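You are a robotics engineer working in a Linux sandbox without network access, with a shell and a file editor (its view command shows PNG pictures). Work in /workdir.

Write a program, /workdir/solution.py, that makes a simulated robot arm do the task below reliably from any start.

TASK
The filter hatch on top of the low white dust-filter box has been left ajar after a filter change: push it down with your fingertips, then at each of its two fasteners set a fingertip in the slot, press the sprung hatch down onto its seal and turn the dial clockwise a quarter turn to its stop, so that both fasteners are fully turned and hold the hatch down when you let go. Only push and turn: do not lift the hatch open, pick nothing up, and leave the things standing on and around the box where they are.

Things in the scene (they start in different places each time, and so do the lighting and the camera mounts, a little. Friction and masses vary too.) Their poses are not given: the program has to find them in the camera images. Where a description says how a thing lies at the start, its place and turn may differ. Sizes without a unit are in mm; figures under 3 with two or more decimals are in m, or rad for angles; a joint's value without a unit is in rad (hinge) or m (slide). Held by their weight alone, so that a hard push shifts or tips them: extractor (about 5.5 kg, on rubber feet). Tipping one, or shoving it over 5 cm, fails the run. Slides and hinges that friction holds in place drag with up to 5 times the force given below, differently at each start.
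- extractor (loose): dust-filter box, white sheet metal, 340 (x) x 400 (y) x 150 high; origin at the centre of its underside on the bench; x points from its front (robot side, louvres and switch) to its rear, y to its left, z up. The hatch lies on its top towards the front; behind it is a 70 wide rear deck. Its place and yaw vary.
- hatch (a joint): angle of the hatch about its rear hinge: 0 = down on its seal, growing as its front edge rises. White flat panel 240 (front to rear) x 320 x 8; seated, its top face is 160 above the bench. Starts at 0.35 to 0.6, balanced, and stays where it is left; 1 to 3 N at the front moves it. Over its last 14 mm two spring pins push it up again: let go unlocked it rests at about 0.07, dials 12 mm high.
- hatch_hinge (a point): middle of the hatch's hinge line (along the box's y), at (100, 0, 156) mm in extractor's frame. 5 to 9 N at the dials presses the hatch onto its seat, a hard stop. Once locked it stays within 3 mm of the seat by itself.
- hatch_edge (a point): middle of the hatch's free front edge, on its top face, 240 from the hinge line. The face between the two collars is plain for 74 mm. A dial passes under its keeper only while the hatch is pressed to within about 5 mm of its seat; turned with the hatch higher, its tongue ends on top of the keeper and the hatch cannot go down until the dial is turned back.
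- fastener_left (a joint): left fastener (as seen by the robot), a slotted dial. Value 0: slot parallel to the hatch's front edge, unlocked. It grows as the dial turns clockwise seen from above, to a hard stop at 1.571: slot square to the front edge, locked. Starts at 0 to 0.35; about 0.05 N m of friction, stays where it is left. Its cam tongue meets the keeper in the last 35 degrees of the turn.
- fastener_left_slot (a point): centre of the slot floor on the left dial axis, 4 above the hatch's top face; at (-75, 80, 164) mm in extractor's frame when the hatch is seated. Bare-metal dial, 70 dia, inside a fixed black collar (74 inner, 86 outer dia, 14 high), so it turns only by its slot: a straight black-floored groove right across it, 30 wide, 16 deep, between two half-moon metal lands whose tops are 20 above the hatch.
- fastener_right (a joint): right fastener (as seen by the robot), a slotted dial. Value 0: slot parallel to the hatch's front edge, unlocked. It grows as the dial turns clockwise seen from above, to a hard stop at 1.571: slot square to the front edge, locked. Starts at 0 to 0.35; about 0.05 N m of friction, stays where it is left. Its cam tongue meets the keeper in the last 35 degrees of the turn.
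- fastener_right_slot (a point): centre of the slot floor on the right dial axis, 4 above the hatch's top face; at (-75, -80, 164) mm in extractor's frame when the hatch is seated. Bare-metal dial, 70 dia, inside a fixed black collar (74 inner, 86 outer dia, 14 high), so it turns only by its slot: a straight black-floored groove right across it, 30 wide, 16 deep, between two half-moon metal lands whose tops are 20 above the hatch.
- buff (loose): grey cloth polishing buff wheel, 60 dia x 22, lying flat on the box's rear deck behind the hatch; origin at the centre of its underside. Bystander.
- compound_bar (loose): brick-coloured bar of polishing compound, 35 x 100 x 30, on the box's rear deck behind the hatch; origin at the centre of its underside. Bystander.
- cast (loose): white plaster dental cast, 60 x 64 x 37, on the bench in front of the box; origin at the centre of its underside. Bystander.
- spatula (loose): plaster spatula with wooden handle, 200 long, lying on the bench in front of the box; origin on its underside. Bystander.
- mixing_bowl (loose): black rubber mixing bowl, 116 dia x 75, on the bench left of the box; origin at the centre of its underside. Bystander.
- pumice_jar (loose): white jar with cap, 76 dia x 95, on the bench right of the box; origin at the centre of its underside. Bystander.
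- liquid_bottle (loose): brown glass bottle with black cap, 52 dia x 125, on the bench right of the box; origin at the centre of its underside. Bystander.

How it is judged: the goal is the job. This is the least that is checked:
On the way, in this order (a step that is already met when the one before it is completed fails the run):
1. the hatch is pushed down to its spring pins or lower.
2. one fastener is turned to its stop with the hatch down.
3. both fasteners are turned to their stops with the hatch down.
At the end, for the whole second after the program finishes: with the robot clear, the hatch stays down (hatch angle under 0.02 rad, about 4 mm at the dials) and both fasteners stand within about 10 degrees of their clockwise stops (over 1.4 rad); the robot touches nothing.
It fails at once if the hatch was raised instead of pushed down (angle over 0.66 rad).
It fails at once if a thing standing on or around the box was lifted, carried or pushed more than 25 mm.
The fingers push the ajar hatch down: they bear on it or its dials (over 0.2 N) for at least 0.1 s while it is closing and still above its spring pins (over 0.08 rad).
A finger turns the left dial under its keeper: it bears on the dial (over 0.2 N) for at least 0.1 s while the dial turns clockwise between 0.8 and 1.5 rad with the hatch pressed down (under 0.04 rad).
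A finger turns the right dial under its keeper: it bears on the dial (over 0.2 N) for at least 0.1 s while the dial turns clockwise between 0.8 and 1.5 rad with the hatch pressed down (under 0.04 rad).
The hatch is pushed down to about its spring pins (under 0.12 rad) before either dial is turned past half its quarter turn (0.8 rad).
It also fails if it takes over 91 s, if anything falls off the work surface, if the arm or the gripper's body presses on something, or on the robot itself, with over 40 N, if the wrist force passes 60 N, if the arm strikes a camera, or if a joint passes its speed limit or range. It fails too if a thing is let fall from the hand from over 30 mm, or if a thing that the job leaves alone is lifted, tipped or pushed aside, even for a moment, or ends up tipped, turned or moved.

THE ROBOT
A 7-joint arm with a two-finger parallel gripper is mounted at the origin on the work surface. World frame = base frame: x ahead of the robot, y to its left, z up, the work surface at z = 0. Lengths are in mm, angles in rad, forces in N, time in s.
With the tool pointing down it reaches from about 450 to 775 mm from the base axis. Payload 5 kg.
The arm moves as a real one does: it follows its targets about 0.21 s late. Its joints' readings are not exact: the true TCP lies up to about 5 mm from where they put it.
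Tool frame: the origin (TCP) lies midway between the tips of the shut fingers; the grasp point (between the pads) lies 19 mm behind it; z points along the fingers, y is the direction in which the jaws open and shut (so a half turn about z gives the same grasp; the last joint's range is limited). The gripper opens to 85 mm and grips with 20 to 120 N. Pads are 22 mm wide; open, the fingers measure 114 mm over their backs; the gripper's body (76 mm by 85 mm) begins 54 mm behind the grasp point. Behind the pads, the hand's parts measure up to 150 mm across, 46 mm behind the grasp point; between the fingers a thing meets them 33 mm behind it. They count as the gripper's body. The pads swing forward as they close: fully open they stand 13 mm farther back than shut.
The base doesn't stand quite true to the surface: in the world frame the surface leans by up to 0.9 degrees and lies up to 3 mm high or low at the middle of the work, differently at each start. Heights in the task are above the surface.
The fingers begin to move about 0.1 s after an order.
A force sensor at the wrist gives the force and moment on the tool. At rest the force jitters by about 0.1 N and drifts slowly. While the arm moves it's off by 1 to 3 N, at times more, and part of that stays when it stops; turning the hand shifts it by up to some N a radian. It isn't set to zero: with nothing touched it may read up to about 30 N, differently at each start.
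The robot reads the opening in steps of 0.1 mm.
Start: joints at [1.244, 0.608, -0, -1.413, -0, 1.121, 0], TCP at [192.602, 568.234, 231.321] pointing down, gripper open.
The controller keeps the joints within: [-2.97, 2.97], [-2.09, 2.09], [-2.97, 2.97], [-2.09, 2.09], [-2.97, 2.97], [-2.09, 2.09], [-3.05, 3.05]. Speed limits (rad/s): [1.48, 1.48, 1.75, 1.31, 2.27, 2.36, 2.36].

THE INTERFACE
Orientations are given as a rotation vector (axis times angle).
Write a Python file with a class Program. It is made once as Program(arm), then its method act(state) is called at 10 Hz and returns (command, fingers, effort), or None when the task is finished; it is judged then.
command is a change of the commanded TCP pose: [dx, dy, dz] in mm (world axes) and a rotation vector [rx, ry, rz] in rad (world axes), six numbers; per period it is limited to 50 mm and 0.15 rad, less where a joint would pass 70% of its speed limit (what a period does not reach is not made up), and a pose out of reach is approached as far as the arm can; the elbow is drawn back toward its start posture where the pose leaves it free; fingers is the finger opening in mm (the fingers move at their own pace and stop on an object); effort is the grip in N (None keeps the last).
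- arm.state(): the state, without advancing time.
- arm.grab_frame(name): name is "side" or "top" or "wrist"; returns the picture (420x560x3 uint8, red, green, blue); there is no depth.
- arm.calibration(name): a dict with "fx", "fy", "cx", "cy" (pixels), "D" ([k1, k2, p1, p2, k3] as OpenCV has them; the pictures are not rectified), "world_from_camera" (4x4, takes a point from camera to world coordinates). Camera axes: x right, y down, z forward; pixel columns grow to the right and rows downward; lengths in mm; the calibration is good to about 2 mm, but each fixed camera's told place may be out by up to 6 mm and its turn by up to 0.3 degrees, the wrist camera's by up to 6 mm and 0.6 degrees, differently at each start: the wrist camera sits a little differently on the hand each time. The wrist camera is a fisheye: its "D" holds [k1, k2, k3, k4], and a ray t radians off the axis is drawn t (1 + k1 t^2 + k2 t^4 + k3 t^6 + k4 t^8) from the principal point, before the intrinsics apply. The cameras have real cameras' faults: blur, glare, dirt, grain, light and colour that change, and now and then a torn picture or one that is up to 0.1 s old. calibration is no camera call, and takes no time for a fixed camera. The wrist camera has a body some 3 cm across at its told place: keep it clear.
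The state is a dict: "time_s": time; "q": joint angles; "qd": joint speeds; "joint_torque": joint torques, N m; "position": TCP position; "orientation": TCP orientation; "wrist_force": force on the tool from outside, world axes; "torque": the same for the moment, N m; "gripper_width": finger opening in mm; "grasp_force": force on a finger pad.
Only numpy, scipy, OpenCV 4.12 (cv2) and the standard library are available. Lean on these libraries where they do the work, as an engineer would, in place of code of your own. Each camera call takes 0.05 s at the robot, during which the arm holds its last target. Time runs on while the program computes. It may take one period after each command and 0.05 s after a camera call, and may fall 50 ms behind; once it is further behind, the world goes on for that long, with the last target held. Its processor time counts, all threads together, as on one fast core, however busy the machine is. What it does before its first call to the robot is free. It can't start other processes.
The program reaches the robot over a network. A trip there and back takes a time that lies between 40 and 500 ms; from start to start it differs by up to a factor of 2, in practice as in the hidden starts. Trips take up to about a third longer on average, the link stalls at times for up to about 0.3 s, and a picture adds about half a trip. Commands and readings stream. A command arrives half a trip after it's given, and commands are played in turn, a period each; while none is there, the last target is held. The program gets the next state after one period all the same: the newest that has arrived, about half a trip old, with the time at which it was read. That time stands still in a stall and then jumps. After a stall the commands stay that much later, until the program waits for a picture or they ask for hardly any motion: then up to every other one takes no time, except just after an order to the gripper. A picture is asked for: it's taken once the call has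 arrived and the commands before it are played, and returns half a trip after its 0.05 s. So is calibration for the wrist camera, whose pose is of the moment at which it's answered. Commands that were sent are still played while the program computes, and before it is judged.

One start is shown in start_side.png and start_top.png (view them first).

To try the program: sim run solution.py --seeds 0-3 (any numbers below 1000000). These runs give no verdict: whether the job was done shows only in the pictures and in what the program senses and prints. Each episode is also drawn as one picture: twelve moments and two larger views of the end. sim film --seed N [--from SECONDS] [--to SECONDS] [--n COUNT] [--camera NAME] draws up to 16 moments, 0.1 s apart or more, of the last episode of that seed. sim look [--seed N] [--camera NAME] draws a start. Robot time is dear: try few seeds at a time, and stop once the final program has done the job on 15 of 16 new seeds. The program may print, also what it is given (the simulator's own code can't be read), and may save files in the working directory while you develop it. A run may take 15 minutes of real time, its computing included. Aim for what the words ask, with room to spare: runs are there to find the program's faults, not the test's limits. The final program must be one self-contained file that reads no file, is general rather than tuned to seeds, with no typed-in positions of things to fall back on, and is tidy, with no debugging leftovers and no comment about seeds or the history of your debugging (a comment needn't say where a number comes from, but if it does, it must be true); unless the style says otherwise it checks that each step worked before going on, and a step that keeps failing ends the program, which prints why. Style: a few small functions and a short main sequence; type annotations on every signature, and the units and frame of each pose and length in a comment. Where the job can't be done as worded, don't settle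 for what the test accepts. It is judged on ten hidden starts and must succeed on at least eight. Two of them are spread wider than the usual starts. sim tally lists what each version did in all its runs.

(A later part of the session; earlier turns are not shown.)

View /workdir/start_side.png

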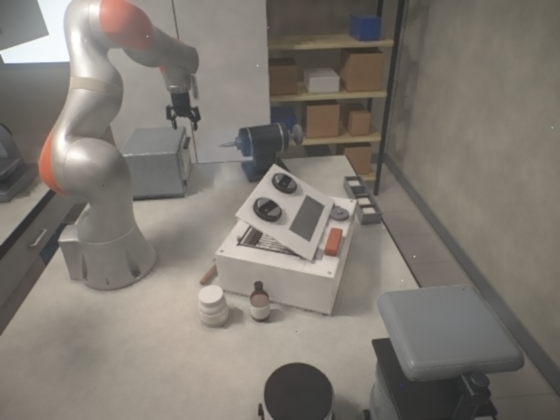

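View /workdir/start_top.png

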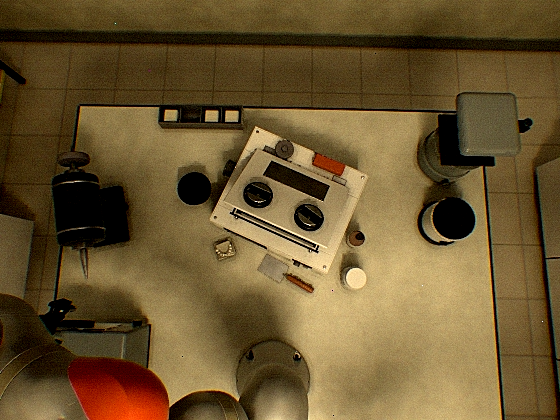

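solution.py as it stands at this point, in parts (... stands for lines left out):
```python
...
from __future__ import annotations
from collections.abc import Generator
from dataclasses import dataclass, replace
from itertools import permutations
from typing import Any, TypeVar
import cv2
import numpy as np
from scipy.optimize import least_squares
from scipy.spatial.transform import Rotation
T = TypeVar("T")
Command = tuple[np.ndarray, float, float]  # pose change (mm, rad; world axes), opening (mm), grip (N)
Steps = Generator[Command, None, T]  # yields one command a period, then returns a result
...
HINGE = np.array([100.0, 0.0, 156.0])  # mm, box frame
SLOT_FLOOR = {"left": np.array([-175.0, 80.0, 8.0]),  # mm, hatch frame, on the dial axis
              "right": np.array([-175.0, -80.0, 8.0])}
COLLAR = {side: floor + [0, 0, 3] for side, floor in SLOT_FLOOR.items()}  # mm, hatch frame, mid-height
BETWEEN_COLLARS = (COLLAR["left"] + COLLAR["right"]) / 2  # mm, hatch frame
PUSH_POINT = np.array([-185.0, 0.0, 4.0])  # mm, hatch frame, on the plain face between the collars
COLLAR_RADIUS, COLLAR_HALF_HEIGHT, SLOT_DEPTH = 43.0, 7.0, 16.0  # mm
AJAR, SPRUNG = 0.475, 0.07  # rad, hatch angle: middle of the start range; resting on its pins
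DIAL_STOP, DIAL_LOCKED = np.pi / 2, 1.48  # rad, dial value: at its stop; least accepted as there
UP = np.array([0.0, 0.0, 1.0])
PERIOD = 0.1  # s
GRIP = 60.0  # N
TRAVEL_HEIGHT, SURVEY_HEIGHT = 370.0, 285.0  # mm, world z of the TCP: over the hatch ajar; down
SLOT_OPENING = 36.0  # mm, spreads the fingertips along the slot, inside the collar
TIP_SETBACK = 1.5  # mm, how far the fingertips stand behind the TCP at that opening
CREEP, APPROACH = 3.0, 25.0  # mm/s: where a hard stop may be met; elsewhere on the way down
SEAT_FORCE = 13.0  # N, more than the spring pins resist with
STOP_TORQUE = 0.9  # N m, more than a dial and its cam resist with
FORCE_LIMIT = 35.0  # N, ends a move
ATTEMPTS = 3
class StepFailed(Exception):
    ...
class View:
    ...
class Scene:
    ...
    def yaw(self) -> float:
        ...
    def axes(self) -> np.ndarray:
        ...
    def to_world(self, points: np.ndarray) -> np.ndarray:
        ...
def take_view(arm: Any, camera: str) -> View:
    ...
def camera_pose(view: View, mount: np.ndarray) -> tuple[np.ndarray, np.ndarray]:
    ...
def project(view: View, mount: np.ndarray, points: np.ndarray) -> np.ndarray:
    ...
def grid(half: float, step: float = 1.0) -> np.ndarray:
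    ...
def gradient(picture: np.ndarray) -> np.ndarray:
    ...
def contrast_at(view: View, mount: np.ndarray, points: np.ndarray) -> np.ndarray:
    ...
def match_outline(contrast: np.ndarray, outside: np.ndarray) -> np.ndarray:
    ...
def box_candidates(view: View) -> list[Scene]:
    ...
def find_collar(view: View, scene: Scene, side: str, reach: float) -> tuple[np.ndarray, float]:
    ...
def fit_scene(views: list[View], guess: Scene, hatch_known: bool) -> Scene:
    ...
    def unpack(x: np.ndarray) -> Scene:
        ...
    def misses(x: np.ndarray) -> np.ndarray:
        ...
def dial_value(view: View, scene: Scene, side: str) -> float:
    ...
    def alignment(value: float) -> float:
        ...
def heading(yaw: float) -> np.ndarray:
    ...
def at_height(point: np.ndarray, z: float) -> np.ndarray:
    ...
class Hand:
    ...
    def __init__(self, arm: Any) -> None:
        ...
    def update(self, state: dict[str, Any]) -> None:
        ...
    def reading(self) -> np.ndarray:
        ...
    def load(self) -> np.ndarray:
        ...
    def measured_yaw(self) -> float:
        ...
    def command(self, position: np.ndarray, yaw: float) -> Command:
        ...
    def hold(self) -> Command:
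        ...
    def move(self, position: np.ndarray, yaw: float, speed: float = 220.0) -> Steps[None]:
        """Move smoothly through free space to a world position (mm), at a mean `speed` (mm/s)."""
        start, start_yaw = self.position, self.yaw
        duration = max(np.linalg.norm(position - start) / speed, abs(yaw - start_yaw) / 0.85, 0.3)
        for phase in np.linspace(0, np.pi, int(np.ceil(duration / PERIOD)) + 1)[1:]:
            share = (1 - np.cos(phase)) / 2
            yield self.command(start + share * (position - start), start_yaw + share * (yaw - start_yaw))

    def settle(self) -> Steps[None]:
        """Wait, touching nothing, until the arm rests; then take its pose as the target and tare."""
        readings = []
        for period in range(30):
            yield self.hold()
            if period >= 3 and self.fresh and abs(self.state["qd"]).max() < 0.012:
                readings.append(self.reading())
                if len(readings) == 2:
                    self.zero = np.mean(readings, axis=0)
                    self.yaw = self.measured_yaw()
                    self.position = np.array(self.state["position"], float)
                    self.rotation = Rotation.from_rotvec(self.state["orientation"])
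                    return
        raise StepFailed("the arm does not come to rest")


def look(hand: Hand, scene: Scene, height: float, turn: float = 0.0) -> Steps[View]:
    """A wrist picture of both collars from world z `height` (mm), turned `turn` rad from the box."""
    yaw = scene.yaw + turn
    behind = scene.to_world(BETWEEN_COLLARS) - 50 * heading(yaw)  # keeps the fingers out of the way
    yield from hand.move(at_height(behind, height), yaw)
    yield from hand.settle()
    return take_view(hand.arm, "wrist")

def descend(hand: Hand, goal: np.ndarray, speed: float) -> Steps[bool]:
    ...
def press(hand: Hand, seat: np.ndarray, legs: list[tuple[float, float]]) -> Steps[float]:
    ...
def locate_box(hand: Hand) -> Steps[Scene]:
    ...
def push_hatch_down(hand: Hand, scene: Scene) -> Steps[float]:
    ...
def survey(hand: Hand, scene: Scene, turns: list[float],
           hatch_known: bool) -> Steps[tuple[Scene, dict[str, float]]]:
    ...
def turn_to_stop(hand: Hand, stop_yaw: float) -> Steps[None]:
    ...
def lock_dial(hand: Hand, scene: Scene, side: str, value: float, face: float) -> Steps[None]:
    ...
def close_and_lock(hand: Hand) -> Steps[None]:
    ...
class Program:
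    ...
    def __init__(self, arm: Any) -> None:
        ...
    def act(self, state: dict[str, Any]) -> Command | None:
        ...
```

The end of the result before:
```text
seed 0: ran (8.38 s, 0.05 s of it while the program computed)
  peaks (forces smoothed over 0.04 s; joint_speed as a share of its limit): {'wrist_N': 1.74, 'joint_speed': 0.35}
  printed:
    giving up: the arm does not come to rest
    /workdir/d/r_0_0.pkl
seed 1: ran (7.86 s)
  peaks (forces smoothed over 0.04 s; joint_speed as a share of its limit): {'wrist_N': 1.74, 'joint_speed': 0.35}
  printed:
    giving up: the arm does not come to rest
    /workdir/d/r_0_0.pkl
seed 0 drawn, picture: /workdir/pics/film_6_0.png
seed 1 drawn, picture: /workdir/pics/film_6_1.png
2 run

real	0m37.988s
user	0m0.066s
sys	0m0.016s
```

```bash
cd /workdir; python3 -c "
import numpy as np,pickle
np.set_printoptions(precision=3,suppress=True,linewidth=200)
L,V,F=pickle.load(open('d/r_0_0.pkl','rb'))
for st,p,y,my,l,n in L[-34:]: print(round(st['time_s'],2),st['position']-p,round(my-y,4),st['qd'],n)
"
```

```text
3.71 [-25.955  50.28    0.035] 0.168 [-0.398  0.151 -0.077  0.163  0.075  0.033  0.125] locate_box/look/move
3.81 [-19.964  38.667   0.047] 0.1292 [-0.357  0.14  -0.035  0.156  0.064  0.032  0.116] locate_box/look/move
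3.91 [-13.688  26.575   0.051] 0.0887 [-0.312  0.119  0.004  0.137  0.048  0.029  0.103] locate_box/look/move
4.01 [-8.124 15.858  0.072] 0.0529 [-0.263  0.092  0.041  0.108  0.027  0.022  0.088] locate_box/look/settle
4.11 [-4.249  8.323  0.023] 0.0278 [-0.209  0.054  0.078  0.073  0.003  0.014  0.07 ] locate_box/look/settle
4.21 [-1.981  3.877  0.001] 0.013 [-0.164  0.023  0.109  0.04  -0.015  0.009  0.052] locate_box/look/settle
4.31 [-0.875  1.705 -0.012] 0.0057 [-0.135  0.005  0.124  0.019 -0.025  0.002  0.042] locate_box/look/settle
4.41 [-0.372  0.727 -0.017] 0.0025 [-0.117 -0.003  0.128  0.006 -0.03   0.     0.035] locate_box/look/settle
4.51 [-0.149  0.303 -0.018] 0.001 [-0.109 -0.006  0.127  0.004 -0.033  0.001  0.032] locate_box/look/settle
4.61 [-0.069  0.126 -0.017] 0.0004 [-0.104 -0.007  0.125  0.002 -0.033 -0.001  0.029] locate_box/look/settle
4.7 [-0.031  0.052 -0.018] 0.0002 [-0.098 -0.008  0.121  0.001 -0.032 -0.002  0.028] locate_box/look/settle
4.81 [-0.013  0.019 -0.016] 0.0001 [-0.096 -0.007  0.118 -0.    -0.031 -0.001  0.028] locate_box/look/settle
4.91 [-0.006  0.002 -0.015] 0.0 [-0.093 -0.007  0.114  0.    -0.03  -0.001  0.025] locate_box/look/settle
5.0 [-0.004  0.002 -0.015] 0.0 [-0.089 -0.006  0.111  0.001 -0.029 -0.002  0.024] locate_box/look/settle
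5.1 [-0.001 -0.002 -0.012] 0.0 [-0.088 -0.008  0.106  0.    -0.026 -0.002  0.024] locate_box/look/settle
5.21 [-0.002 -0.004 -0.013] -0.0 [-0.084 -0.005  0.104 -0.001 -0.026 -0.001  0.022] locate_box/look/settle
5.31 [-0.    -0.002 -0.012] 0.0 [-0.081 -0.008  0.099  0.001 -0.024 -0.002  0.021] locate_box/look/settle
5.41 [-0.003 -0.003 -0.011] 0.0 [-0.079 -0.004  0.096  0.001 -0.025 -0.001  0.021] locate_box/look/settle
5.51 [-0.003 -0.005 -0.01 ] -0.0 [-0.075 -0.005  0.093  0.    -0.024 -0.001  0.019] locate_box/look/settle
5.61 [-0.002 -0.004 -0.01 ] 0.0 [-0.072 -0.005  0.091  0.    -0.023 -0.001  0.02 ] locate_box/look/settle
5.7 [-0.001 -0.005 -0.008] -0.0 [-0.071 -0.005  0.086 -0.    -0.02  -0.002  0.018] locate_box/look/settle
5.81 [-0.001 -0.003 -0.007] -0.0 [-0.068 -0.004  0.085  0.    -0.022 -0.     0.017] locate_box/look/settle
5.91 [-0.    -0.002 -0.008] -0.0 [-0.065 -0.004  0.08   0.    -0.022 -0.     0.018] locate_box/look/settle
6.01 [-0.002 -0.003 -0.008] 0.0 [-0.065 -0.004  0.077  0.    -0.019 -0.     0.017] locate_box/look/settle
6.11 [ 0.    -0.002 -0.007] 0.0 [-0.061 -0.005  0.075  0.001 -0.019 -0.002  0.016] locate_box/look/settle
6.2 [-0.    -0.002 -0.007] 0.0 [-0.06  -0.004  0.074 -0.001 -0.018 -0.001  0.016] locate_box/look/settle
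6.31 [-0.001 -0.001 -0.006] 0.0 [-0.058 -0.003  0.071 -0.002 -0.016 -0.001  0.014] locate_box/look/settle
6.41 [ 0.001 -0.004 -0.005] -0.0 [-0.055 -0.003  0.069 -0.    -0.017 -0.001  0.014] locate_box/look/settle
6.51 [ 0.    -0.004 -0.005] -0.0 [-0.054 -0.002  0.066  0.    -0.016  0.001  0.013] locate_box/look/settle
6.61 [ 0.001 -0.003 -0.003] -0.0 [-0.05  -0.001  0.063  0.001 -0.015 -0.     0.014] locate_box/look/settle
6.71 [-0.001 -0.004 -0.005] 0.0 [-0.048 -0.002  0.06  -0.001 -0.015 -0.002  0.013] locate_box/look/settle
6.81 [-0.001 -0.002 -0.005] 0.0 [-0.048 -0.003  0.059 -0.    -0.014  0.     0.013] locate_box/look/settle
6.91 [-0.001 -0.    -0.003] 0.0 [-0.047 -0.002  0.056  0.001 -0.014 -0.     0.013] locate_box/look/settle
7.01 [-0.    -0.002 -0.004] -0.0 [-0.044 -0.002  0.055 -0.001 -0.013  0.     0.012]
```

```bash
cd /workdir; python3 - <<'E'
s=open('solution.py').read()
a=s.index('    def settle'); b=s.index('def look')
s=s[:a]+'''    def settle(self) -> Steps[None]:
        """Wait, touching nothing, until the tool rests; then take its pose as the target and tare."""
        readings = []
        for period in range(30):
            position, yaw = self.state["position"], self.measured_yaw()
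            yield self.hold()
            still = np.linalg.norm(self.state["position"] - position) < 0.3 and abs(self.measured_yaw() - yaw) < 0.002
            if period >= 3 and self.fresh and still:
                readings.append(self.reading())
            if len(readings) == 2:
                self.zero = np.mean(readings, axis=0)
                self.yaw = self.measured_yaw()
                self.position = np.array(self.state["position"], float)
                self.rotation = Rotation.from_rotvec(self.state["orientation"])
                return
        raise StepFailed("the arm does not come to rest")


'''+s[b:]
open('solution.py','w').write(s)
E
cat solution.py dbg_tail.py > dbg.py; time sim run dbg.py --seeds 0-1
```

```text
seed 0: ran (54.78 s, 0.65 s of it while the program computed)
  peaks (forces smoothed over 0.04 s; joint_speed as a share of its limit): {'wrist_N': 23.99, 'joint_speed': 0.61}
  printed:
    fit [551.321 -22.507   0.     -0.568   0.   ] 0.58 [-0. -0.  0.  0. -0. -0.] score 0.91 miss 0.04 [0.32 0.21]
    press t=12.6 short 3.13 [-0.328 -1.195 16.125 -0.016]
    fit [556.635 -22.367   2.002  -0.567   0.002] 0.07 [-1.774 -1.79  -0.256  0.002 -0.001  0.   ] score 0.88 miss 0.35 [0.32 0.21 0.32 0.21 0.32 0.21]
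    press t=28.1 short 0.83 [-8.383  4.353 16.935  0.148]
    turn t=33.6 over 0.204 shift [-0.86   0.334 -0.191] maxlat 10.3 fz 8.2..19.1 tz before stop 0.26 q7 2.46
    press t=43.5 short 0.07 [-4.314  1.281 16.193  0.053]
    turn t=49.0 over 0.206 shift [-1.022 -0.379 -0.047] maxlat 7.4 fz 8.1..23.7 tz before stop 0.24 q7 2.15
    fit [557.336 -23.355   2.002  -0.572   0.002] 0.007 [-1.774 -1.79  -0.256  0.002 -0.001  0.   ] score 0.81 miss 0.75 [1.57 1.58]
    locked: hatch at 0.007 rad, dials at 1.57 and 1.58 rad
    /workdir/d/r_551_-23.pkl
seed 1: ran (52.85 s, 0.6 s of it while the program computed)
  peaks (forces smoothed over 0.04 s; joint_speed as a share of its limit): {'wrist_N': 22.78, 'joint_speed': 0.63}
  printed:
    fit [550.524 150.945  -0.      0.177   0.   ] 0.424 [-0.  0. -0. -0. -0. -0.] score 0.91 miss 0.06 [0.15 0.28]
    press t=12.4 short 0.52 [-3.851 -0.858 16.364 -0.002]
    fit [551.833 147.869  -2.206   0.176   0.001] 0.07 [ 2.542 -0.955 -0.551  0.002  0.003  0.001] score 0.83 miss 0.19 [0.15 0.29 0.15 0.29 0.14 0.29]
    press t=27.9 short 0.28 [-10.815  -2.142  17.996  -0.053]
    turn t=33.2 over 0.194 shift [-0.71   0.014 -0.011] maxlat 11.5 fz 8.7..20.3 tz before stop 0.45 q7 1.97
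    press t=42.7 short 0.21 [-4.832 -0.708 17.356 -0.023]
    turn t=47.6 over 0.171 shift [-0.724 -1.184 -0.141] maxlat 11.3 fz 8.5..19.5 tz before stop 0.36 q7 1.63
    fit [552.339 147.754  -2.206   0.172   0.001] 0.012 [ 2.542 -0.955 -0.551  0.002  0.003  0.001] score 0.74 miss 0.37 [1.58 1.58]
    locked: hatch at 0.012 rad, dials at 1.58 and 1.58 rad
    /workdir/d/r_551_151.pkl
seed 0 drawn, picture: /workdir/pics/film_8_0.png
seed 1 drawn, picture: /workdir/pics/film_8_1.png
2 run

real	3m7.025s
user	0m0.070s
sys	0m0.021s
```

View /workdir/pics/film_8_0.png

```bash
cd /workdir; cat > pl.py <<'E'
import numpy as np,pickle,sys
np.set_printoptions(precision=2,suppress=True,linewidth=200)
L,V,F=pickle.load(open(sys.argv[1],'rb'))
for st,p,y,my,l,n in L:
    if float(sys.argv[2])<st['time_s']<float(sys.argv[3]): print('%.2f z %.2f %.2f yaw %.3f %.3f'%(st['time_s'],p[2],st['position'][2],y,my),l,'%.1f'%st['gripper_width'],n)
E
python3 pl.py d/r_551_151.pkl 22 35; python3 pl.py d/r_551_151.pkl 37.5 49.5
```

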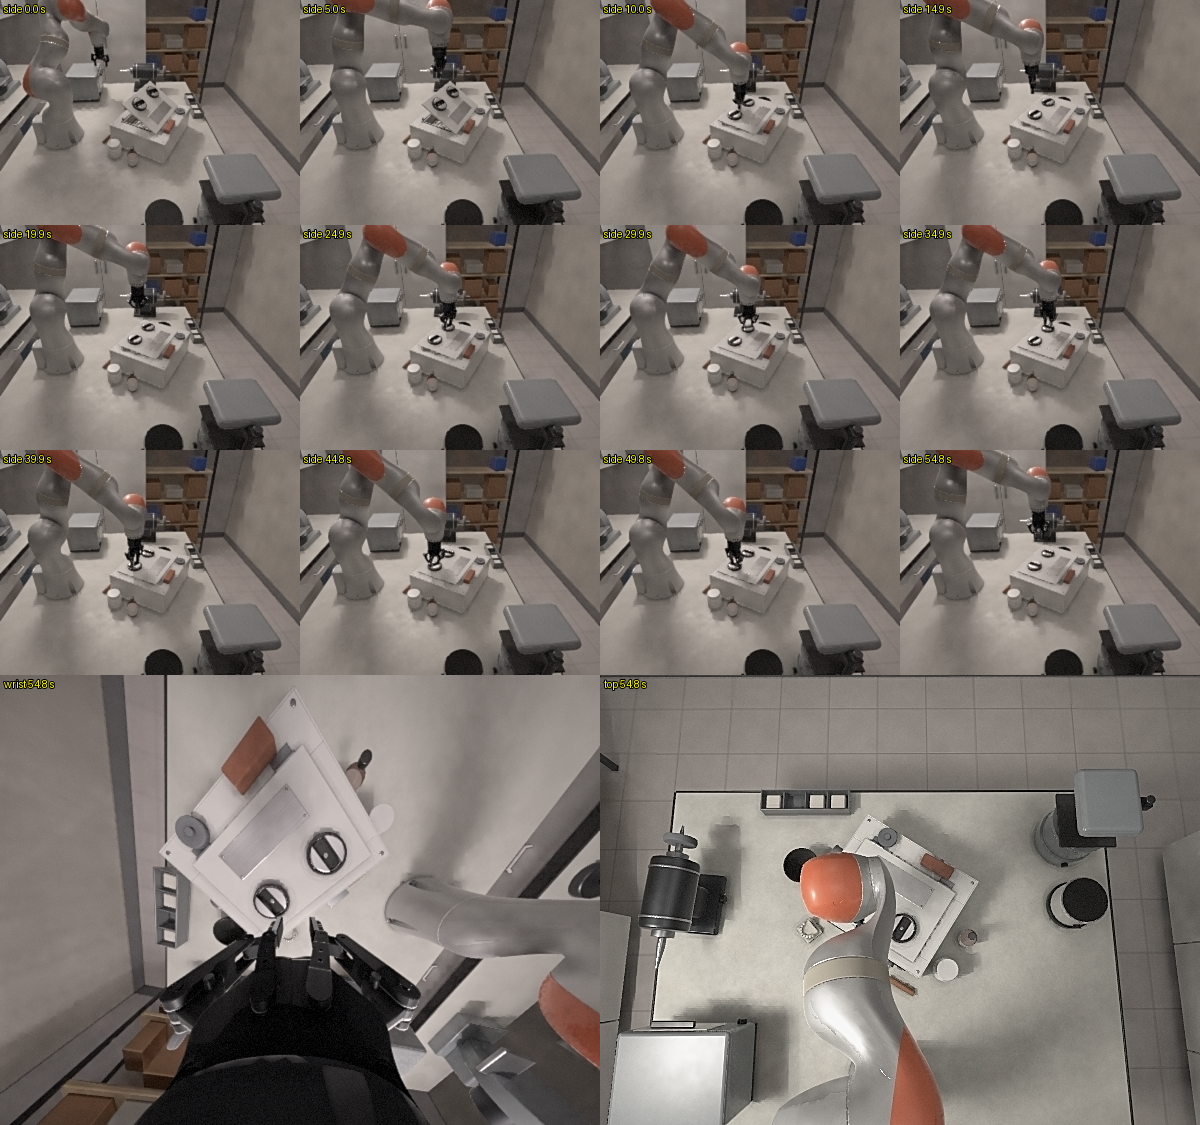

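```text
22.06 z 210.64 213.14 yaw 0.025 0.025 [-0.12 -0.03 -0.05 -0.  ] 36.0 lock_dial/press/press/descend
22.15 z 208.14 213.12 yaw 0.025 0.025 [-0.06 -0.    0.23 -0.01] 36.0 lock_dial/press/press/descend
22.26 z 205.64 212.77 yaw 0.025 0.025 [ 0.41  0.22  0.47 -0.01] 36.0 lock_dial/press/press/descend
22.35 z 203.14 211.61 yaw 0.025 0.025 [-0.12 -0.32  0.65  0.  ] 36.0 lock_dial/press/press/descend
22.46 z 200.64 209.54 yaw 0.025 0.025 [ 0.47 -0.27  0.25  0.  ] 36.0 lock_dial/press/press/descend
22.56 z 198.14 207.28 yaw 0.025 0.025 [ 0.5   0.02  0.51 -0.01] 36.0 lock_dial/press/press/descend
22.66 z 195.64 204.89 yaw 0.025 0.025 [ 0.17 -0.39  0.56  0.  ] 36.0 lock_dial/press/press/descend
22.76 z 193.14 202.44 yaw 0.025 0.025 [ 0.12 -0.14  0.64 -0.  ] 36.0 lock_dial/press/press/descend
22.86 z 190.64 199.95 yaw 0.025 0.025 [ 0.56  0.34  0.58 -0.  ] 36.0 lock_dial/press/press/descend
22.96 z 188.14 197.46 yaw 0.025 0.025 [0.25 0.31 0.72 0.  ] 36.0 lock_dial/press/press/descend
23.05 z 185.64 195.17 yaw 0.025 0.025 [ 0.06  0.26 -0.18  0.01] 36.0 lock_dial/press/press/descend
23.16 z 183.14 192.47 yaw 0.025 0.025 [ 0.31 -0.29  0.1  -0.  ] 36.0 lock_dial/press/press/descend
23.26 z 183.10 189.97 yaw 0.025 0.025 [ 0.16  0.21  0.02 -0.  ] 36.0 lock_dial/press/press/descend
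23.36 z 182.80 187.47 yaw 0.025 0.025 [-0.3  -0.07  0.52 -0.  ] 36.0 lock_dial/press/press/descend
23.46 z 182.50 185.30 yaw 0.025 0.025 [-0.04  0.15  0.03 -0.  ] 36.0 lock_dial/press/press/descend
23.56 z 182.20 184.05 yaw 0.025 0.025 [-0.13  0.18 -0.    0.01] 36.0 lock_dial/press/press/descend
23.66 z 181.90 183.33 yaw 0.025 0.025 [-0.04 -0.25  0.18  0.  ] 36.0 lock_dial/press/press/descend
23.76 z 181.60 182.85 yaw 0.025 0.025 [ 0.13  0.08  0.29 -0.  ] 36.0 lock_dial/press/press/descend
23.86 z 181.30 182.47 yaw 0.025 0.025 [-0.09  0.11  0.28  0.  ] 36.0 lock_dial/press/press/descend
23.96 z 181.00 182.14 yaw 0.025 0.025 [ 0.33  0.1  -0.02 -0.01] 36.0 lock_dial/press/press/descend
24.06 z 180.70 181.82 yaw 0.025 0.025 [ 0.07  0.14 -0.03 -0.  ] 36.0 lock_dial/press/press/descend
24.16 z 180.40 181.52 yaw 0.025 0.025 [-0.08 -0.08  0.25  0.  ] 36.0 lock_dial/press/press/descend
24.26 z 180.10 181.22 yaw 0.025 0.025 [ 0.16  0.02  0.29 -0.01] 36.0 lock_dial/press/press/descend
24.36 z 179.80 180.91 yaw 0.025 0.025 [ 0.13 -0.13  0.04 -0.  ] 36.0 lock_dial/press/press/descend
24.46 z 179.50 180.61 yaw 0.025 0.025 [ 0.02  0.01  0.27 -0.  ] 36.0 lock_dial/press/press/descend
24.56 z 179.20 180.31 yaw 0.025 0.025 [-0.09  0.12  0.1  -0.  ] 36.0 lock_dial/press/press/descend
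24.66 z 178.90 180.01 yaw 0.025 0.025 [ 0.1   0.08 -0.11  0.  ] 36.0 lock_dial/press/press/descend
24.76 z 178.60 179.71 yaw 0.025 0.025 [ 0.25  0.23 -0.02  0.01] 36.0 lock_dial/press/press/descend
24.85 z 178.30 179.44 yaw 0.025 0.025 [ 0.32 -0.05  0.35  0.  ] 36.0 lock_dial/press/press/descend
24.95 z 178.00 179.14 yaw 0.025 0.025 [ 0.11  0.1   0.07 -0.  ] 36.0 lock_dial/press/press/descend
25.06 z 177.70 178.81 yaw 0.025 0.025 [0.06 0.15 0.05 0.  ] 36.0 lock_dial/press/press/descend
25.16 z 177.40 178.51 yaw 0.025 0.025 [ 0.31  0.08  0.12 -0.  ] 36.0 lock_dial/press/press/descend
25.26 z 177.10 178.21 yaw 0.025 0.025 [ 0.23 -0.02  0.34 -0.  ] 36.0 lock_dial/press/press/descend
25.36 z 176.80 177.91 yaw 0.025 0.025 [0.12 0.19 0.08 0.  ] 36.0 lock_dial/press/press/descend
25.45 z 176.50 177.64 yaw 0.025 0.025 [ 0.15 -0.07  0.23 -0.  ] 36.0 lock_dial/press/press/descend
25.55 z 176.20 177.34 yaw 0.025 0.025 [ 0.18 -0.05 -0.18  0.01] 36.0 lock_dial/press/press/descend
25.66 z 176.10 177.01 yaw 0.025 0.025 [ 0.06 -0.02  0.16  0.  ] 36.0 lock_dial/press/press/descend
25.76 z 173.60 176.72 yaw 0.025 0.025 [ 0.12 -0.03  0.17 -0.  ] 36.0 lock_dial/press/press/descend
25.86 z 171.10 176.43 yaw 0.025 0.025 [0.14 0.19 0.12 0.01] 36.0 lock_dial/press/press/descend
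25.96 z 168.60 175.97 yaw 0.025 0.025 [ 0.18  0.07  0.51 -0.01] 36.0 lock_dial/press/press/descend
26.06 z 167.10 174.71 yaw 0.025 0.025 [-0.17 -0.56  5.65 -0.02] 36.0 lock_dial/press/press/descend
26.16 z 166.80 172.81 yaw 0.025 0.025 [-2.8  -0.96  6.14 -0.06] 36.0 lock_dial/press/press/descend
26.26 z 166.50 170.65 yaw 0.025 0.025 [-3.96 -0.83  6.83 -0.07] 36.0 lock_dial/press/press/descend
26.36 z 166.20 168.86 yaw 0.025 0.026 [-5.42 -0.8   7.33 -0.07] 36.0 lock_dial/press/press/descend
26.46 z 165.90 167.74 yaw 0.025 0.026 [-6.2  -0.8   7.96 -0.08] 36.0 lock_dial/press/press/descend
26.56 z 165.60 167.06 yaw 0.025 0.026 [-6.91 -1.16  7.95 -0.09] 36.0 lock_dial/press/press/descend
26.66 z 165.30 166.59 yaw 0.025 0.026 [-6.92 -1.11  8.57 -0.09] 36.0 lock_dial/press/press/descend
26.76 z 165.00 166.21 yaw 0.025 0.026 [-7.33 -1.08  8.71 -0.09] 36.0 lock_dial/press/press/descend
26.80 z 164.70 166.07 yaw 0.025 0.026 [-7.65 -1.32  8.91 -0.09] 36.0 lock_dial/press/press/descend
26.96 z 164.40 165.56 yaw 0.025 0.026 [-7.82 -1.13  9.04 -0.1 ] 36.0 lock_dial/press/press/descend
27.06 z 164.10 165.28 yaw 0.025 0.026 [-7.97 -0.87  9.1  -0.11] 36.0 lock_dial/press/press/descend
27.15 z 163.80 165.05 yaw 0.025 0.026 [-7.88 -1.42  9.17 -0.06] 36.0 lock_dial/press/press/descend
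27.26 z 163.50 164.76 yaw 0.025 0.026 [-8.2  -1.44  9.14 -0.06] 36.0 lock_dial/press/press/descend
27.36 z 163.20 164.47 yaw 0.025 0.026 [-8.29 -1.4   9.37 -0.06] 36.0 lock_dial/press/press/descend
27.46 z 162.90 164.17 yaw 0.025 0.026 [-8.7  -1.36  9.35 -0.06] 36.0 lock_dial/press/press/descend
27.55 z 162.60 163.90 yaw 0.025 0.026 [-8.64 -1.5   9.63 -0.06] 36.0 lock_dial/press/press/descend
27.66 z 162.30 163.62 yaw 0.025 0.026 [-9.58 -1.82 12.52 -0.06] 36.0 lock_dial/press/press/descend
27.76 z 163.38 163.38 yaw 0.025 0.026 [-10.31  -2.05  15.4   -0.05] 36.0 lock_dial/press/press/descend
27.86 z 163.40 163.13 yaw 0.010 0.026 [-10.82  -2.14  18.    -0.05] 36.0 lock_dial/turn_to_stop
27.96 z 163.44 162.92 yaw -0.020 0.026 [-11.31  -2.28  20.26  -0.06] 36.0 lock_dial/turn_to_stop
28.06 z 163.45 163.02 yaw -0.065 0.025 [-10.87  -2.09  16.63  -0.04] 36.0 lock_dial/turn_to_stop
28.16 z 163.45 163.24 yaw -0.125 0.020 [-9.08 -1.78 14.39  0.13] 36.0 lock_dial/turn_to_stop
28.26 z 163.45 163.43 yaw -0.185 0.004 [-4.61 -2.24 11.78  0.16] 36.0 lock_dial/turn_to_stop
28.35 z 163.44 163.57 yaw -0.245 -0.021 [ 0.06 -1.66  9.69  0.2 ] 36.0 lock_dial/turn_to_stop
28.46 z 163.43 163.66 yaw -0.305 -0.065 [ 2.04 -1.03  8.81  0.19] 36.0 lock_dial/turn_to_stop
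28.56 z 163.41 163.69 yaw -0.365 -0.117 [ 2.6  -1.41  8.7   0.19] 36.0 lock_dial/turn_to_stop
28.66 z 163.39 163.70 yaw -0.425 -0.173 [ 2.67 -1.24  8.81  0.22] 36.0 lock_dial/turn_to_stop
28.76 z 163.38 163.70 yaw -0.485 -0.231 [ 2.51 -1.29  9.71  0.22] 36.0 lock_dial/turn_to_stop
28.86 z 163.38 163.69 yaw -0.545 -0.290 [ 2.47 -1.61 10.45  0.24] 36.0 lock_dial/turn_to_stop
28.96 z 163.37 163.69 yaw -0.605 -0.350 [ 1.78 -2.34 10.81  0.24] 36.0 lock_dial/turn_to_stop
29.05 z 163.37 163.69 yaw -0.665 -0.405 [ 2.05 -1.86 10.69  0.25] 36.0 lock_dial/turn_to_stop
29.16 z 163.37 163.67 yaw -0.725 -0.470 [ 1.04 -2.04 11.08  0.27] 36.0 lock_dial/turn_to_stop
29.26 z 163.37 163.67 yaw -0.785 -0.530 [ 0.58 -2.15 11.07  0.27] 36.0 lock_dial/turn_to_stop
29.35 z 163.37 163.66 yaw -0.845 -0.585 [ 0.73 -2.6  11.68  0.29] 36.0 lock_dial/turn_to_stop
29.46 z 163.37 163.65 yaw -0.905 -0.650 [ 0.56 -2.56 12.    0.31] 36.0 lock_dial/turn_to_stop
29.56 z 163.37 163.65 yaw -0.965 -0.710 [ 1.   -2.74 11.77  0.32] 36.0 lock_dial/turn_to_stop
29.65 z 163.37 163.64 yaw -1.025 -0.765 [ 0.08 -2.89 11.77  0.32] 36.0 lock_dial/turn_to_stop
29.76 z 163.37 163.64 yaw -1.085 -0.830 [-0.91 -2.79 12.23  0.34] 36.0 lock_dial/turn_to_stop
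29.86 z 163.37 163.63 yaw -1.145 -0.890 [-0.29 -2.49 12.99  0.35] 36.0 lock_dial/turn_to_stop
29.96 z 163.37 163.63 yaw -1.197 -0.950 [-0.39 -2.6  12.18  0.37] 36.0 lock_dial/turn_to_stop
30.06 z 163.37 163.62 yaw -1.238 -1.010 [-1.14 -2.59 13.17  0.37] 36.0 lock_dial/turn_to_stop
30.16 z 163.37 163.62 yaw -1.272 -1.070 [-2.36 -2.91 12.61  0.4 ] 36.0 lock_dial/turn_to_stop
30.26 z 163.37 163.62 yaw -1.298 -1.127 [-2.35 -2.68 12.98  0.41] 36.0 lock_dial/turn_to_stop
30.36 z 163.37 163.61 yaw -1.320 -1.178 [-1.68 -2.51 12.89  0.41] 36.0 lock_dial/turn_to_stop
30.46 z 163.37 163.61 yaw -1.337 -1.221 [-2.12 -2.77 12.68  0.42] 36.0 lock_dial/turn_to_stop
30.56 z 163.37 163.61 yaw -1.350 -1.257 [-2.42 -2.38 13.22  0.42] 36.0 lock_dial/turn_to_stop
30.66 z 163.37 163.61 yaw -1.362 -1.286 [-2.61 -3.08 13.16  0.43] 36.0 lock_dial/turn_to_stop
30.75 z 163.37 163.61 yaw -1.374 -1.308 [-3.28 -2.5  12.83  0.44] 36.0 lock_dial/turn_to_stop
30.86 z 163.37 163.61 yaw -1.386 -1.329 [-2.78 -2.47 12.98  0.44] 36.0 lock_dial/turn_to_stop
30.96 z 163.37 163.60 yaw -1.398 -1.344 [-2.39 -2.36 12.59  0.45] 36.0 lock_dial/turn_to_stop
31.06 z 163.37 163.60 yaw -1.410 -1.358 [-2.87 -2.18 12.76  0.44] 36.0 lock_dial/turn_to_stop
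31.16 z 163.37 163.60 yaw -1.422 -1.371 [-2.93 -2.2  12.46  0.45] 36.0 lock_dial/turn_to_stop
31.26 z 163.37 163.60 yaw -1.434 -1.383 [-2.83 -1.94 13.    0.46] 36.0 lock_dial/turn_to_stop
31.36 z 163.37 163.59 yaw -1.446 -1.395 [-2.96 -2.08 13.17  0.46] 36.0 lock_dial/turn_to_stop
31.46 z 163.37 163.59 yaw -1.458 -1.407 [-2.98 -1.86 13.05  0.46] 36.0 lock_dial/turn_to_stop
31.55 z 163.37 163.59 yaw -1.470 -1.418 [-2.95 -1.92 12.74  0.46] 36.0 lock_dial/turn_to_stop
31.66 z 163.37 163.59 yaw -1.482 -1.431 [-2.86 -2.08 12.43  0.47] 36.0 lock_dial/turn_to_stop
31.76 z 163.37 163.59 yaw -1.494 -1.443 [-3.03 -1.65 12.82  0.46] 36.0 lock_dial/turn_to_stop
31.86 z 163.37 163.59 yaw -1.506 -1.455 [-3.51 -1.85 12.75  0.47] 36.0 lock_dial/turn_to_stop
31.96 z 163.37 163.58 yaw -1.518 -1.467 [-3.35 -1.32 12.56  0.47] 36.0 lock_dial/turn_to_stop
32.06 z 163.37 163.58 yaw -1.530 -1.479 [-3.19 -1.64 12.52  0.48] 36.0 lock_dial/turn_to_stop
32.16 z 163.37 163.58 yaw -1.542 -1.491 [-3.39 -1.65 12.41  0.48] 36.0 lock_dial/turn_to_stop
32.26 z 163.37 163.58 yaw -1.554 -1.503 [-3.73 -1.44 12.48  0.47] 36.0 lock_dial/turn_to_stop
32.35 z 163.37 163.58 yaw -1.566 -1.514 [-3.52 -1.25 12.68  0.48] 36.0 lock_dial/turn_to_stop
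32.46 z 163.37 163.58 yaw -1.578 -1.527 [-3.53 -1.01 12.57  0.48] 36.0 lock_dial/turn_to_stop
32.56 z 163.37 163.58 yaw -1.590 -1.539 [-3.26 -1.29 12.34  0.48] 36.0 lock_dial/turn_to_stop
32.66 z 163.37 163.58 yaw -1.602 -1.551 [-2.99 -1.5  12.42  0.54] 36.0 lock_dial/turn_to_stop
32.76 z 163.37 163.59 yaw -1.614 -1.563 [-2.58  0.15 12.21  0.64] 36.0 lock_dial/turn_to_stop
32.86 z 163.37 163.61 yaw -1.626 -1.575 [-1.66  1.89 10.91  0.66] 36.0 lock_dial/turn_to_stop
32.96 z 163.36 163.62 yaw -1.638 -1.587 [-0.59  3.78 10.16  0.79] 36.0 lock_dial/turn_to_stop
33.06 z 163.36 163.63 yaw -1.589 -1.599 [-0.56  2.99 10.13  1.06] 36.0 lock_dial/turn_to_stop
33.16 z 163.94 163.64 yaw -1.589 -1.610 [-0.42  3.48 10.12  1.36] 36.1 lock_dial/move
33.26 z 165.44 163.64 yaw -1.589 -1.620 [ 0.1   3.28 10.34  1.62] 36.1 lock_dial/move
33.36 z 167.29 163.65 yaw -1.589 -1.613 [-0.57  4.07  9.95  1.16] 36.1 lock_dial/move
33.46 z 168.79 163.83 yaw -1.589 -1.601 [-0.33  4.9   7.58  0.82] 36.1 lock_dial/move
33.56 z 169.36 164.45 yaw -1.589 -1.594 [0.02 6.05 4.49 0.62] 36.1 lock_dial/move
33.66 z 171.84 165.56 yaw -1.586 -1.591 [ 2.55  5.38 -5.2   0.59] 36.0 lock_dial/move
33.76 z 178.78 166.69 yaw -1.579 -1.589 [  0.98   5.78 -10.57   0.48] 36.0 lock_dial/move
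33.86 z 188.80 167.85 yaw -1.569 -1.588 [-0.52  5.73 -9.26  0.45] 36.0 lock_dial/move
33.96 z 199.93 169.47 yaw -1.558 -1.587 [-1.33  4.81 -7.78  0.42] 36.0 lock_dial/move
34.06 z 209.95 173.06 yaw -1.548 -1.584 [-1.22  4.23 -3.85  0.35] 36.0 lock_dial/move
34.16 z 216.89 179.43 yaw -1.541 -1.578 [-0.8   2.2  -0.83  0.28] 36.0 lock_dial/move
34.26 z 219.36 188.01 yaw -1.539 -1.569 [-1.03  2.16  0.52  0.29] 36.0 lock_dial/move
34.36 z 219.31 197.53 yaw -1.526 -1.560 [-0.48  1.5   0.57  0.28] 36.0 lock_dial/move
34.45 z 219.15 205.64 yaw -1.490 -1.552 [0.06 2.68 0.39 0.29] 36.0 lock_dial/move
34.56 z 218.88 212.71 yaw -1.432 -1.545 [0.02 2.49 0.99 0.29] 36.0 lock_dial/move
34.66 z 218.53 216.29 yaw -1.353 -1.536 [-0.26  2.64  0.4   0.27] 36.0 lock_dial/move
34.76 z 218.09 217.91 yaw -1.256 -1.518 [-1.05  1.67  0.04  0.27] 36.0 lock_dial/move
34.86 z 217.58 218.51 yaw -1.144 -1.483 [-0.44  1.68 -0.53  0.26] 36.0 lock_dial/move
34.96 z 217.03 218.58 yaw -1.021 -1.428 [-0.84  1.86  0.54  0.25] 36.0 lock_dial/move
37.56 z 190.40 200.99 yaw -0.115 -0.114 [0.08 0.65 0.29 0.01] 36.0 lock_dial/press/press/descend
37.66 z 187.90 198.51 yaw -0.115 -0.114 [ 0.24  0.12  0.09 -0.  ] 36.0 lock_dial/press/press/descend
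37.76 z 185.40 196.01 yaw -0.115 -0.114 [ 0.54 -0.01 -0.35  0.  ] 36.0 lock_dial/press/press/descend
37.86 z 182.94 193.51 yaw -0.115 -0.114 [ 0.3  -0.08  0.23  0.01] 36.0 lock_dial/press/press/descend
37.96 z 182.64 191.02 yaw -0.115 -0.114 [-0.2   0.34  0.35  0.01] 36.0 lock_dial/press/press/descend
38.06 z 182.34 188.52 yaw -0.115 -0.114 [-0.28  0.44 -0.36 -0.  ] 36.0 lock_dial/press/press/descend
38.16 z 182.04 186.08 yaw -0.115 -0.114 [-0.31  0.28 -0.17 -0.01] 36.0 lock_dial/press/press/descend
38.26 z 181.74 184.31 yaw -0.115 -0.114 [ 0.49  0.13 -0.15  0.01] 36.0 lock_dial/press/press/descend
38.36 z 181.44 183.29 yaw -0.115 -0.114 [ 0.42 -0.12  0.46  0.  ] 36.0 lock_dial/press/press/descend
38.46 z 181.14 182.66 yaw -0.115 -0.114 [0.17 0.27 0.23 0.  ] 36.0 lock_dial/press/press/descend
38.56 z 180.84 182.21 yaw -0.115 -0.114 [0.29 0.33 0.03 0.  ] 36.0 lock_dial/press/press/descend
38.66 z 180.54 181.85 yaw -0.115 -0.114 [ 0.09  0.17  0.24 -0.  ] 36.0 lock_dial/press/press/descend
38.76 z 180.24 181.53 yaw -0.115 -0.114 [ 0.25 -0.03  0.66  0.01] 36.0 lock_dial/press/press/descend
38.86 z 179.94 181.22 yaw -0.115 -0.114 [ 0.07 -0.02  0.09  0.01] 36.0 lock_dial/press/press/descend
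38.96 z 179.64 180.91 yaw -0.115 -0.114 [0.27 0.16 0.06 0.  ] 36.0 lock_dial/press/press/descend
39.06 z 179.34 180.61 yaw -0.115 -0.114 [0.   0.08 0.03 0.  ] 36.0 lock_dial/press/press/descend
39.16 z 179.04 180.31 yaw -0.115 -0.114 [0.02 0.28 0.25 0.01] 36.0 lock_dial/press/press/descend
39.26 z 178.74 180.01 yaw -0.115 -0.114 [0.07 0.37 0.38 0.  ] 36.0 lock_dial/press/press/descend
39.36 z 178.44 179.71 yaw -0.115 -0.114 [-0.02  0.34  0.13  0.01] 36.0 lock_dial/press/press/descend
39.46 z 178.14 179.41 yaw -0.115 -0.114 [0.01 0.3  0.18 0.  ] 36.0 lock_dial/press/press/descend
39.56 z 177.84 179.11 yaw -0.115 -0.114 [-0.07 -0.16  0.37  0.01] 36.0 lock_dial/press/press/descend
39.66 z 177.54 178.81 yaw -0.115 -0.114 [0.03 0.03 0.15 0.  ] 36.0 lock_dial/press/press/descend
39.75 z 177.24 178.54 yaw -0.115 -0.114 [-0.    0.17  0.29  0.  ] 36.0 lock_dial/press/press/descend
39.85 z 176.94 178.24 yaw -0.115 -0.114 [-0.02  0.21  0.1   0.  ] 36.0 lock_dial/press/press/descend
39.85 z 176.94 178.24 yaw -0.115 -0.114 [-0.02  0.21  0.1   0.  ] 36.0 lock_dial/press/press/descend
40.06 z 176.64 177.62 yaw -0.115 -0.114 [-0.    0.06 -0.01  0.01] 36.0 lock_dial/press/press/descend
40.16 z 176.34 177.34 yaw -0.115 -0.114 [0.07 0.42 0.34 0.  ] 36.0 lock_dial/press/press/descend
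40.26 z 176.04 177.13 yaw -0.115 -0.114 [-0.01  0.29  0.44 -0.01] 36.0 lock_dial/press/press/descend
40.36 z 175.94 176.94 yaw -0.115 -0.114 [-0.05 -0.19  0.22 -0.01] 36.0 lock_dial/press/press/descend
40.46 z 173.44 176.71 yaw -0.115 -0.114 [ 0.12 -0.05  0.24  0.  ] 36.0 lock_dial/press/press/descend
40.56 z 170.94 176.44 yaw -0.115 -0.114 [ 0.04 -0.1   0.08 -0.  ] 36.0 lock_dial/press/press/descend
40.66 z 168.44 176.19 yaw -0.115 -0.114 [ 0.03 -0.17  0.07  0.  ] 36.0 lock_dial/press/press/descend
40.76 z 166.94 175.39 yaw -0.115 -0.114 [0.26 0.32 0.3  0.01] 36.0 lock_dial/press/press/descend
40.86 z 166.64 173.77 yaw -0.115 -0.114 [-0.09  0.24  0.48  0.01] 36.0 lock_dial/press/press/descend
40.96 z 166.34 171.68 yaw -0.115 -0.114 [ 0.07  0.18  0.56 -0.  ] 36.0 lock_dial/press/press/descend
41.05 z 166.04 169.78 yaw -0.115 -0.114 [ 0.24  0.63  0.21 -0.  ] 36.0 lock_dial/press/press/descend
41.16 z 165.74 168.13 yaw -0.115 -0.114 [0.32 0.25 0.22 0.01] 36.0 lock_dial/press/press/descend
41.26 z 165.44 167.23 yaw -0.115 -0.114 [ 0.17 -0.09  0.16  0.  ] 36.0 lock_dial/press/press/descend
41.36 z 165.14 166.66 yaw -0.115 -0.114 [0.19 0.15 0.49 0.  ] 36.0 lock_dial/press/press/descend
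41.46 z 164.84 166.25 yaw -0.115 -0.114 [-0.   -0.05  0.83  0.  ] 36.0 lock_dial/press/press/descend
41.56 z 164.54 165.90 yaw -0.115 -0.114 [ 0.07  0.13  0.58 -0.  ] 36.0 lock_dial/press/press/descend
41.65 z 164.24 165.60 yaw -0.115 -0.114 [-0.24  0.2   0.09 -0.  ] 36.0 lock_dial/press/press/descend
41.76 z 163.94 165.27 yaw -0.115 -0.114 [-0.1   0.03  0.36  0.01] 36.0 lock_dial/press/press/descend
41.86 z 163.64 164.98 yaw -0.115 -0.114 [-0.53 -0.25  2.1  -0.01] 36.0 lock_dial/press/press/descend
41.96 z 163.34 164.73 yaw -0.115 -0.114 [-0.91 -0.2   4.39 -0.01] 36.0 lock_dial/press/press/descend
42.06 z 163.04 164.47 yaw -0.115 -0.114 [-1.49 -0.32  6.56 -0.02] 36.0 lock_dial/press/press/descend
42.16 z 162.74 164.22 yaw -0.115 -0.114 [-2.07 -0.65  8.4  -0.03] 36.0 lock_dial/press/press/descend
42.26 z 162.44 163.94 yaw -0.115 -0.114 [-2.26 -0.48  9.34 -0.03] 36.0 lock_dial/press/press/descend
42.35 z 162.14 163.67 yaw -0.115 -0.114 [-2.49 -0.57  9.35 -0.03] 36.0 lock_dial/press/press/descend
42.46 z 161.84 163.37 yaw -0.115 -0.114 [-3.14 -0.69 12.01 -0.03] 36.0 lock_dial/press/press/descend
42.55 z 163.15 163.15 yaw -0.115 -0.114 [-3.73 -0.61 14.34 -0.02] 36.0 lock_dial/press/press/descend
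42.66 z 163.17 162.88 yaw -0.130 -0.114 [-4.83 -0.71 17.36 -0.02] 36.0 lock_dial/turn_to_stop
42.75 z 163.20 162.67 yaw -0.160 -0.114 [-5.32 -1.07 19.48 -0.03] 36.0 lock_dial/turn_to_stop
42.86 z 163.21 162.75 yaw -0.205 -0.114 [-5.09 -1.07 16.08 -0.02] 36.0 lock_dial/turn_to_stop
42.96 z 163.21 163.03 yaw -0.265 -0.118 [-4.02 -1.07 12.89  0.12] 36.0 lock_dial/turn_to_stop
43.06 z 163.21 163.23 yaw -0.325 -0.132 [-2.57 -1.49 10.83  0.12] 36.0 lock_dial/turn_to_stop
43.15 z 163.20 163.34 yaw -0.385 -0.155 [-1.65 -1.28  9.77  0.12] 36.0 lock_dial/turn_to_stop
43.26 z 163.18 163.40 yaw -0.445 -0.197 [-0.22 -2.09  8.66  0.13] 36.0 lock_dial/turn_to_stop
43.36 z 163.17 163.43 yaw -0.505 -0.247 [ 0.13 -2.85  9.51  0.14] 36.0 lock_dial/turn_to_stop
43.46 z 163.15 163.44 yaw -0.565 -0.303 [-0.43 -3.3   8.83  0.16] 36.0 lock_dial/turn_to_stop
43.56 z 163.14 163.44 yaw -0.625 -0.361 [-0.77 -4.33  9.52  0.15] 36.0 lock_dial/turn_to_stop
43.65 z 163.14 163.44 yaw -0.685 -0.415 [ 0.55 -5.93 10.78  0.16] 36.0 lock_dial/turn_to_stop
43.76 z 163.14 163.43 yaw -0.745 -0.480 [-0.85 -6.33 11.82  0.19] 36.0 lock_dial/turn_to_stop
43.85 z 163.14 163.42 yaw -0.805 -0.535 [-0.28 -6.44 11.35  0.2 ] 36.0 lock_dial/turn_to_stop
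43.96 z 163.14 163.41 yaw -0.865 -0.600 [-1.08 -6.76 12.13  0.21] 36.0 lock_dial/turn_to_stop
44.05 z 163.14 163.40 yaw -0.925 -0.655 [-1.61 -7.28 12.43  0.21] 36.0 lock_dial/turn_to_stop
44.15 z 163.14 163.40 yaw -0.985 -0.715 [-1.75 -7.46 11.95  0.23] 36.0 lock_dial/turn_to_stop
44.26 z 163.14 163.39 yaw -1.045 -0.780 [-2.89 -7.6  12.11  0.24] 36.0 lock_dial/turn_to_stop
44.36 z 163.14 163.38 yaw -1.105 -0.840 [-2.53 -7.71 12.57  0.26] 36.0 lock_dial/turn_to_stop
44.46 z 163.14 163.37 yaw -1.165 -0.900 [-3.05 -7.56 12.75  0.27] 36.0 lock_dial/turn_to_stop
44.56 z 163.14 163.36 yaw -1.213 -0.960 [-3.31 -7.36 13.21  0.29] 36.0 lock_dial/turn_to_stop
44.65 z 163.14 163.36 yaw -1.251 -1.015 [-4.08 -6.73 12.57  0.29] 36.0 lock_dial/turn_to_stop
44.76 z 163.14 163.35 yaw -1.282 -1.079 [-4.86 -6.86 12.75  0.31] 36.0 lock_dial/turn_to_stop
44.86 z 163.14 163.34 yaw -1.307 -1.136 [-4.47 -7.2  12.93  0.32] 36.0 lock_dial/turn_to_stop
44.95 z 163.14 163.33 yaw -1.326 -1.182 [-5.49 -6.15 12.88  0.33] 36.0 lock_dial/turn_to_stop
45.06 z 163.14 163.33 yaw -1.342 -1.228 [-5.95 -5.49 13.45  0.34] 36.0 lock_dial/turn_to_stop
45.15 z 163.14 163.33 yaw -1.355 -1.260 [-6.25 -4.59 13.85  0.35] 36.0 lock_dial/turn_to_stop
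45.25 z 163.14 163.33 yaw -1.367 -1.289 [-6.23 -4.12 13.63  0.35] 36.0 lock_dial/turn_to_stop
45.36 z 163.14 163.33 yaw -1.379 -1.313 [-5.51 -3.84 13.52  0.36] 36.0 lock_dial/turn_to_stop
45.46 z 163.14 163.33 yaw -1.391 -1.332 [-5.44 -3.23 13.11  0.36] 36.0 lock_dial/turn_to_stop
45.55 z 163.14 163.34 yaw -1.403 -1.346 [-4.98 -3.31 12.52  0.36] 36.0 lock_dial/turn_to_stop
45.66 z 163.14 163.34 yaw -1.415 -1.360 [-4.53 -2.99 11.98  0.36] 36.0 lock_dial/turn_to_stop
45.76 z 163.14 163.34 yaw -1.427 -1.373 [-4.41 -3.04 11.96  0.36] 36.0 lock_dial/turn_to_stop
45.85 z 163.14 163.34 yaw -1.439 -1.384 [-4.3  -2.6  11.73  0.37] 36.0 lock_dial/turn_to_stop
45.96 z 163.14 163.34 yaw -1.451 -1.397 [-3.76 -2.63 11.69  0.36] 36.0 lock_dial/turn_to_stop
46.05 z 163.14 163.34 yaw -1.463 -1.408 [-3.76 -2.43 11.76  0.36] 36.0 lock_dial/turn_to_stop
46.16 z 163.14 163.35 yaw -1.475 -1.421 [-3.34 -3.36 11.48  0.41] 36.0 lock_dial/turn_to_stop
46.26 z 163.14 163.35 yaw -1.487 -1.433 [-2.4  -3.07 10.62  0.42] 36.0 lock_dial/turn_to_stop
46.36 z 163.13 163.36 yaw -1.499 -1.445 [-1.57 -3.83 10.11  0.44] 36.0 lock_dial/turn_to_stop
46.46 z 163.12 163.37 yaw -1.511 -1.457 [-1.42 -4.55 10.26  0.45] 36.0 lock_dial/turn_to_stop
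46.55 z 163.12 163.38 yaw -1.523 -1.468 [-1.11 -4.22 10.43  0.41] 36.0 lock_dial/turn_to_stop
46.66 z 163.11 163.38 yaw -1.535 -1.481 [-0.96 -4.72  9.87  0.47] 36.0 lock_dial/turn_to_stop
46.76 z 163.10 163.38 yaw -1.547 -1.493 [-0.21 -3.77  9.7   0.44] 36.0 lock_dial/turn_to_stop
46.86 z 163.09 163.38 yaw -1.559 -1.505 [ 0.38 -1.8   9.52  0.54] 36.0 lock_dial/turn_to_stop
46.96 z 163.08 163.39 yaw -1.571 -1.517 [0.19 0.42 9.61 0.6 ] 36.0 lock_dial/turn_to_stop
47.06 z 163.06 163.40 yaw -1.583 -1.529 [1.17 2.62 9.28 0.67] 36.0 lock_dial/turn_to_stop
47.16 z 163.04 163.41 yaw -1.595 -1.541 [2.43 4.86 8.65 0.74] 36.0 lock_dial/turn_to_stop
47.26 z 163.03 163.42 yaw -1.607 -1.552 [3.02 6.24 8.98 0.85] 36.0 lock_dial/turn_to_stop
47.36 z 163.01 163.42 yaw -1.619 -1.564 [3.78 8.89 8.54 0.84] 36.0 lock_dial/turn_to_stop
47.46 z 163.01 163.43 yaw -1.566 -1.576 [ 4.47 10.4   8.73  0.91] 36.0 lock_dial/turn_to_stop
47.56 z 163.58 163.44 yaw -1.566 -1.588 [ 5.82 12.01  7.95  1.  ] 36.0 lock_dial/move
47.66 z 165.08 163.44 yaw -1.566 -1.599 [ 6.07 13.42  8.07  1.05] 36.1 lock_dial/move
47.75 z 166.94 163.43 yaw -1.566 -1.595 [ 5.67 12.99  8.48  0.84] 36.0 lock_dial/move
47.86 z 168.44 163.56 yaw -1.566 -1.581 [ 5.51 13.7   6.73  0.46] 36.0 lock_dial/move
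47.96 z 169.01 164.09 yaw -1.566 -1.572 [ 6.09 14.06  4.39  0.24] 36.0 lock_dial/move
48.06 z 171.48 165.10 yaw -1.564 -1.568 [ 5.    9.71 -4.96  0.51] 36.0 lock_dial/move
48.16 z 178.42 166.22 yaw -1.557 -1.566 [ 0.71  9.07 -7.53  0.45] 36.0 lock_dial/move
48.26 z 188.45 167.36 yaw -1.547 -1.565 [-1.58  8.51 -6.9   0.41] 36.0 lock_dial/move
48.36 z 199.57 168.79 yaw -1.535 -1.564 [-2.23  8.06 -6.96  0.39] 36.0 lock_dial/move
48.46 z 209.60 171.92 yaw -1.525 -1.562 [-2.17  6.32 -5.4   0.36] 36.0 lock_dial/move
48.56 z 216.53 177.81 yaw -1.519 -1.556 [ 0.07  2.71 -1.36  0.29] 36.0 lock_dial/move
48.66 z 219.01 186.15 yaw -1.516 -1.548 [-0.56  2.17 -0.77  0.28] 36.0 lock_dial/move
48.76 z 220.13 195.63 yaw -1.499 -1.539 [ 0.83  2.39 -0.43  0.28] 36.0 survey/look/move
48.85 z 223.43 203.95 yaw -1.450 -1.530 [-0.21  2.09  0.99  0.26] 36.0 survey/look/move
48.96 z 228.67 211.52 yaw -1.371 -1.523 [-0.5   1.97  0.4   0.28] 36.0 survey/look/move
49.06 z 235.51 215.87 yaw -1.268 -1.514 [0.23 1.35 0.74 0.26] 36.0 survey/look/move
49.15 z 243.46 218.82 yaw -1.148 -1.495 [0.06 0.82 0.12 0.26] 36.0 survey/look/move
49.26 z 252.00 222.75 yaw -1.020 -1.449 [ 1.01  0.95 -0.38  0.25] 36.0 survey/look/move
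49.36 z 260.54 227.59 yaw -0.892 -1.382 [-0.08  1.71 -0.63  0.24] 36.0 survey/look/move
49.46 z 268.50 233.74 yaw -0.772 -1.292 [-0.43  1.23 -0.92  0.22] 36.0 survey/look/move
```

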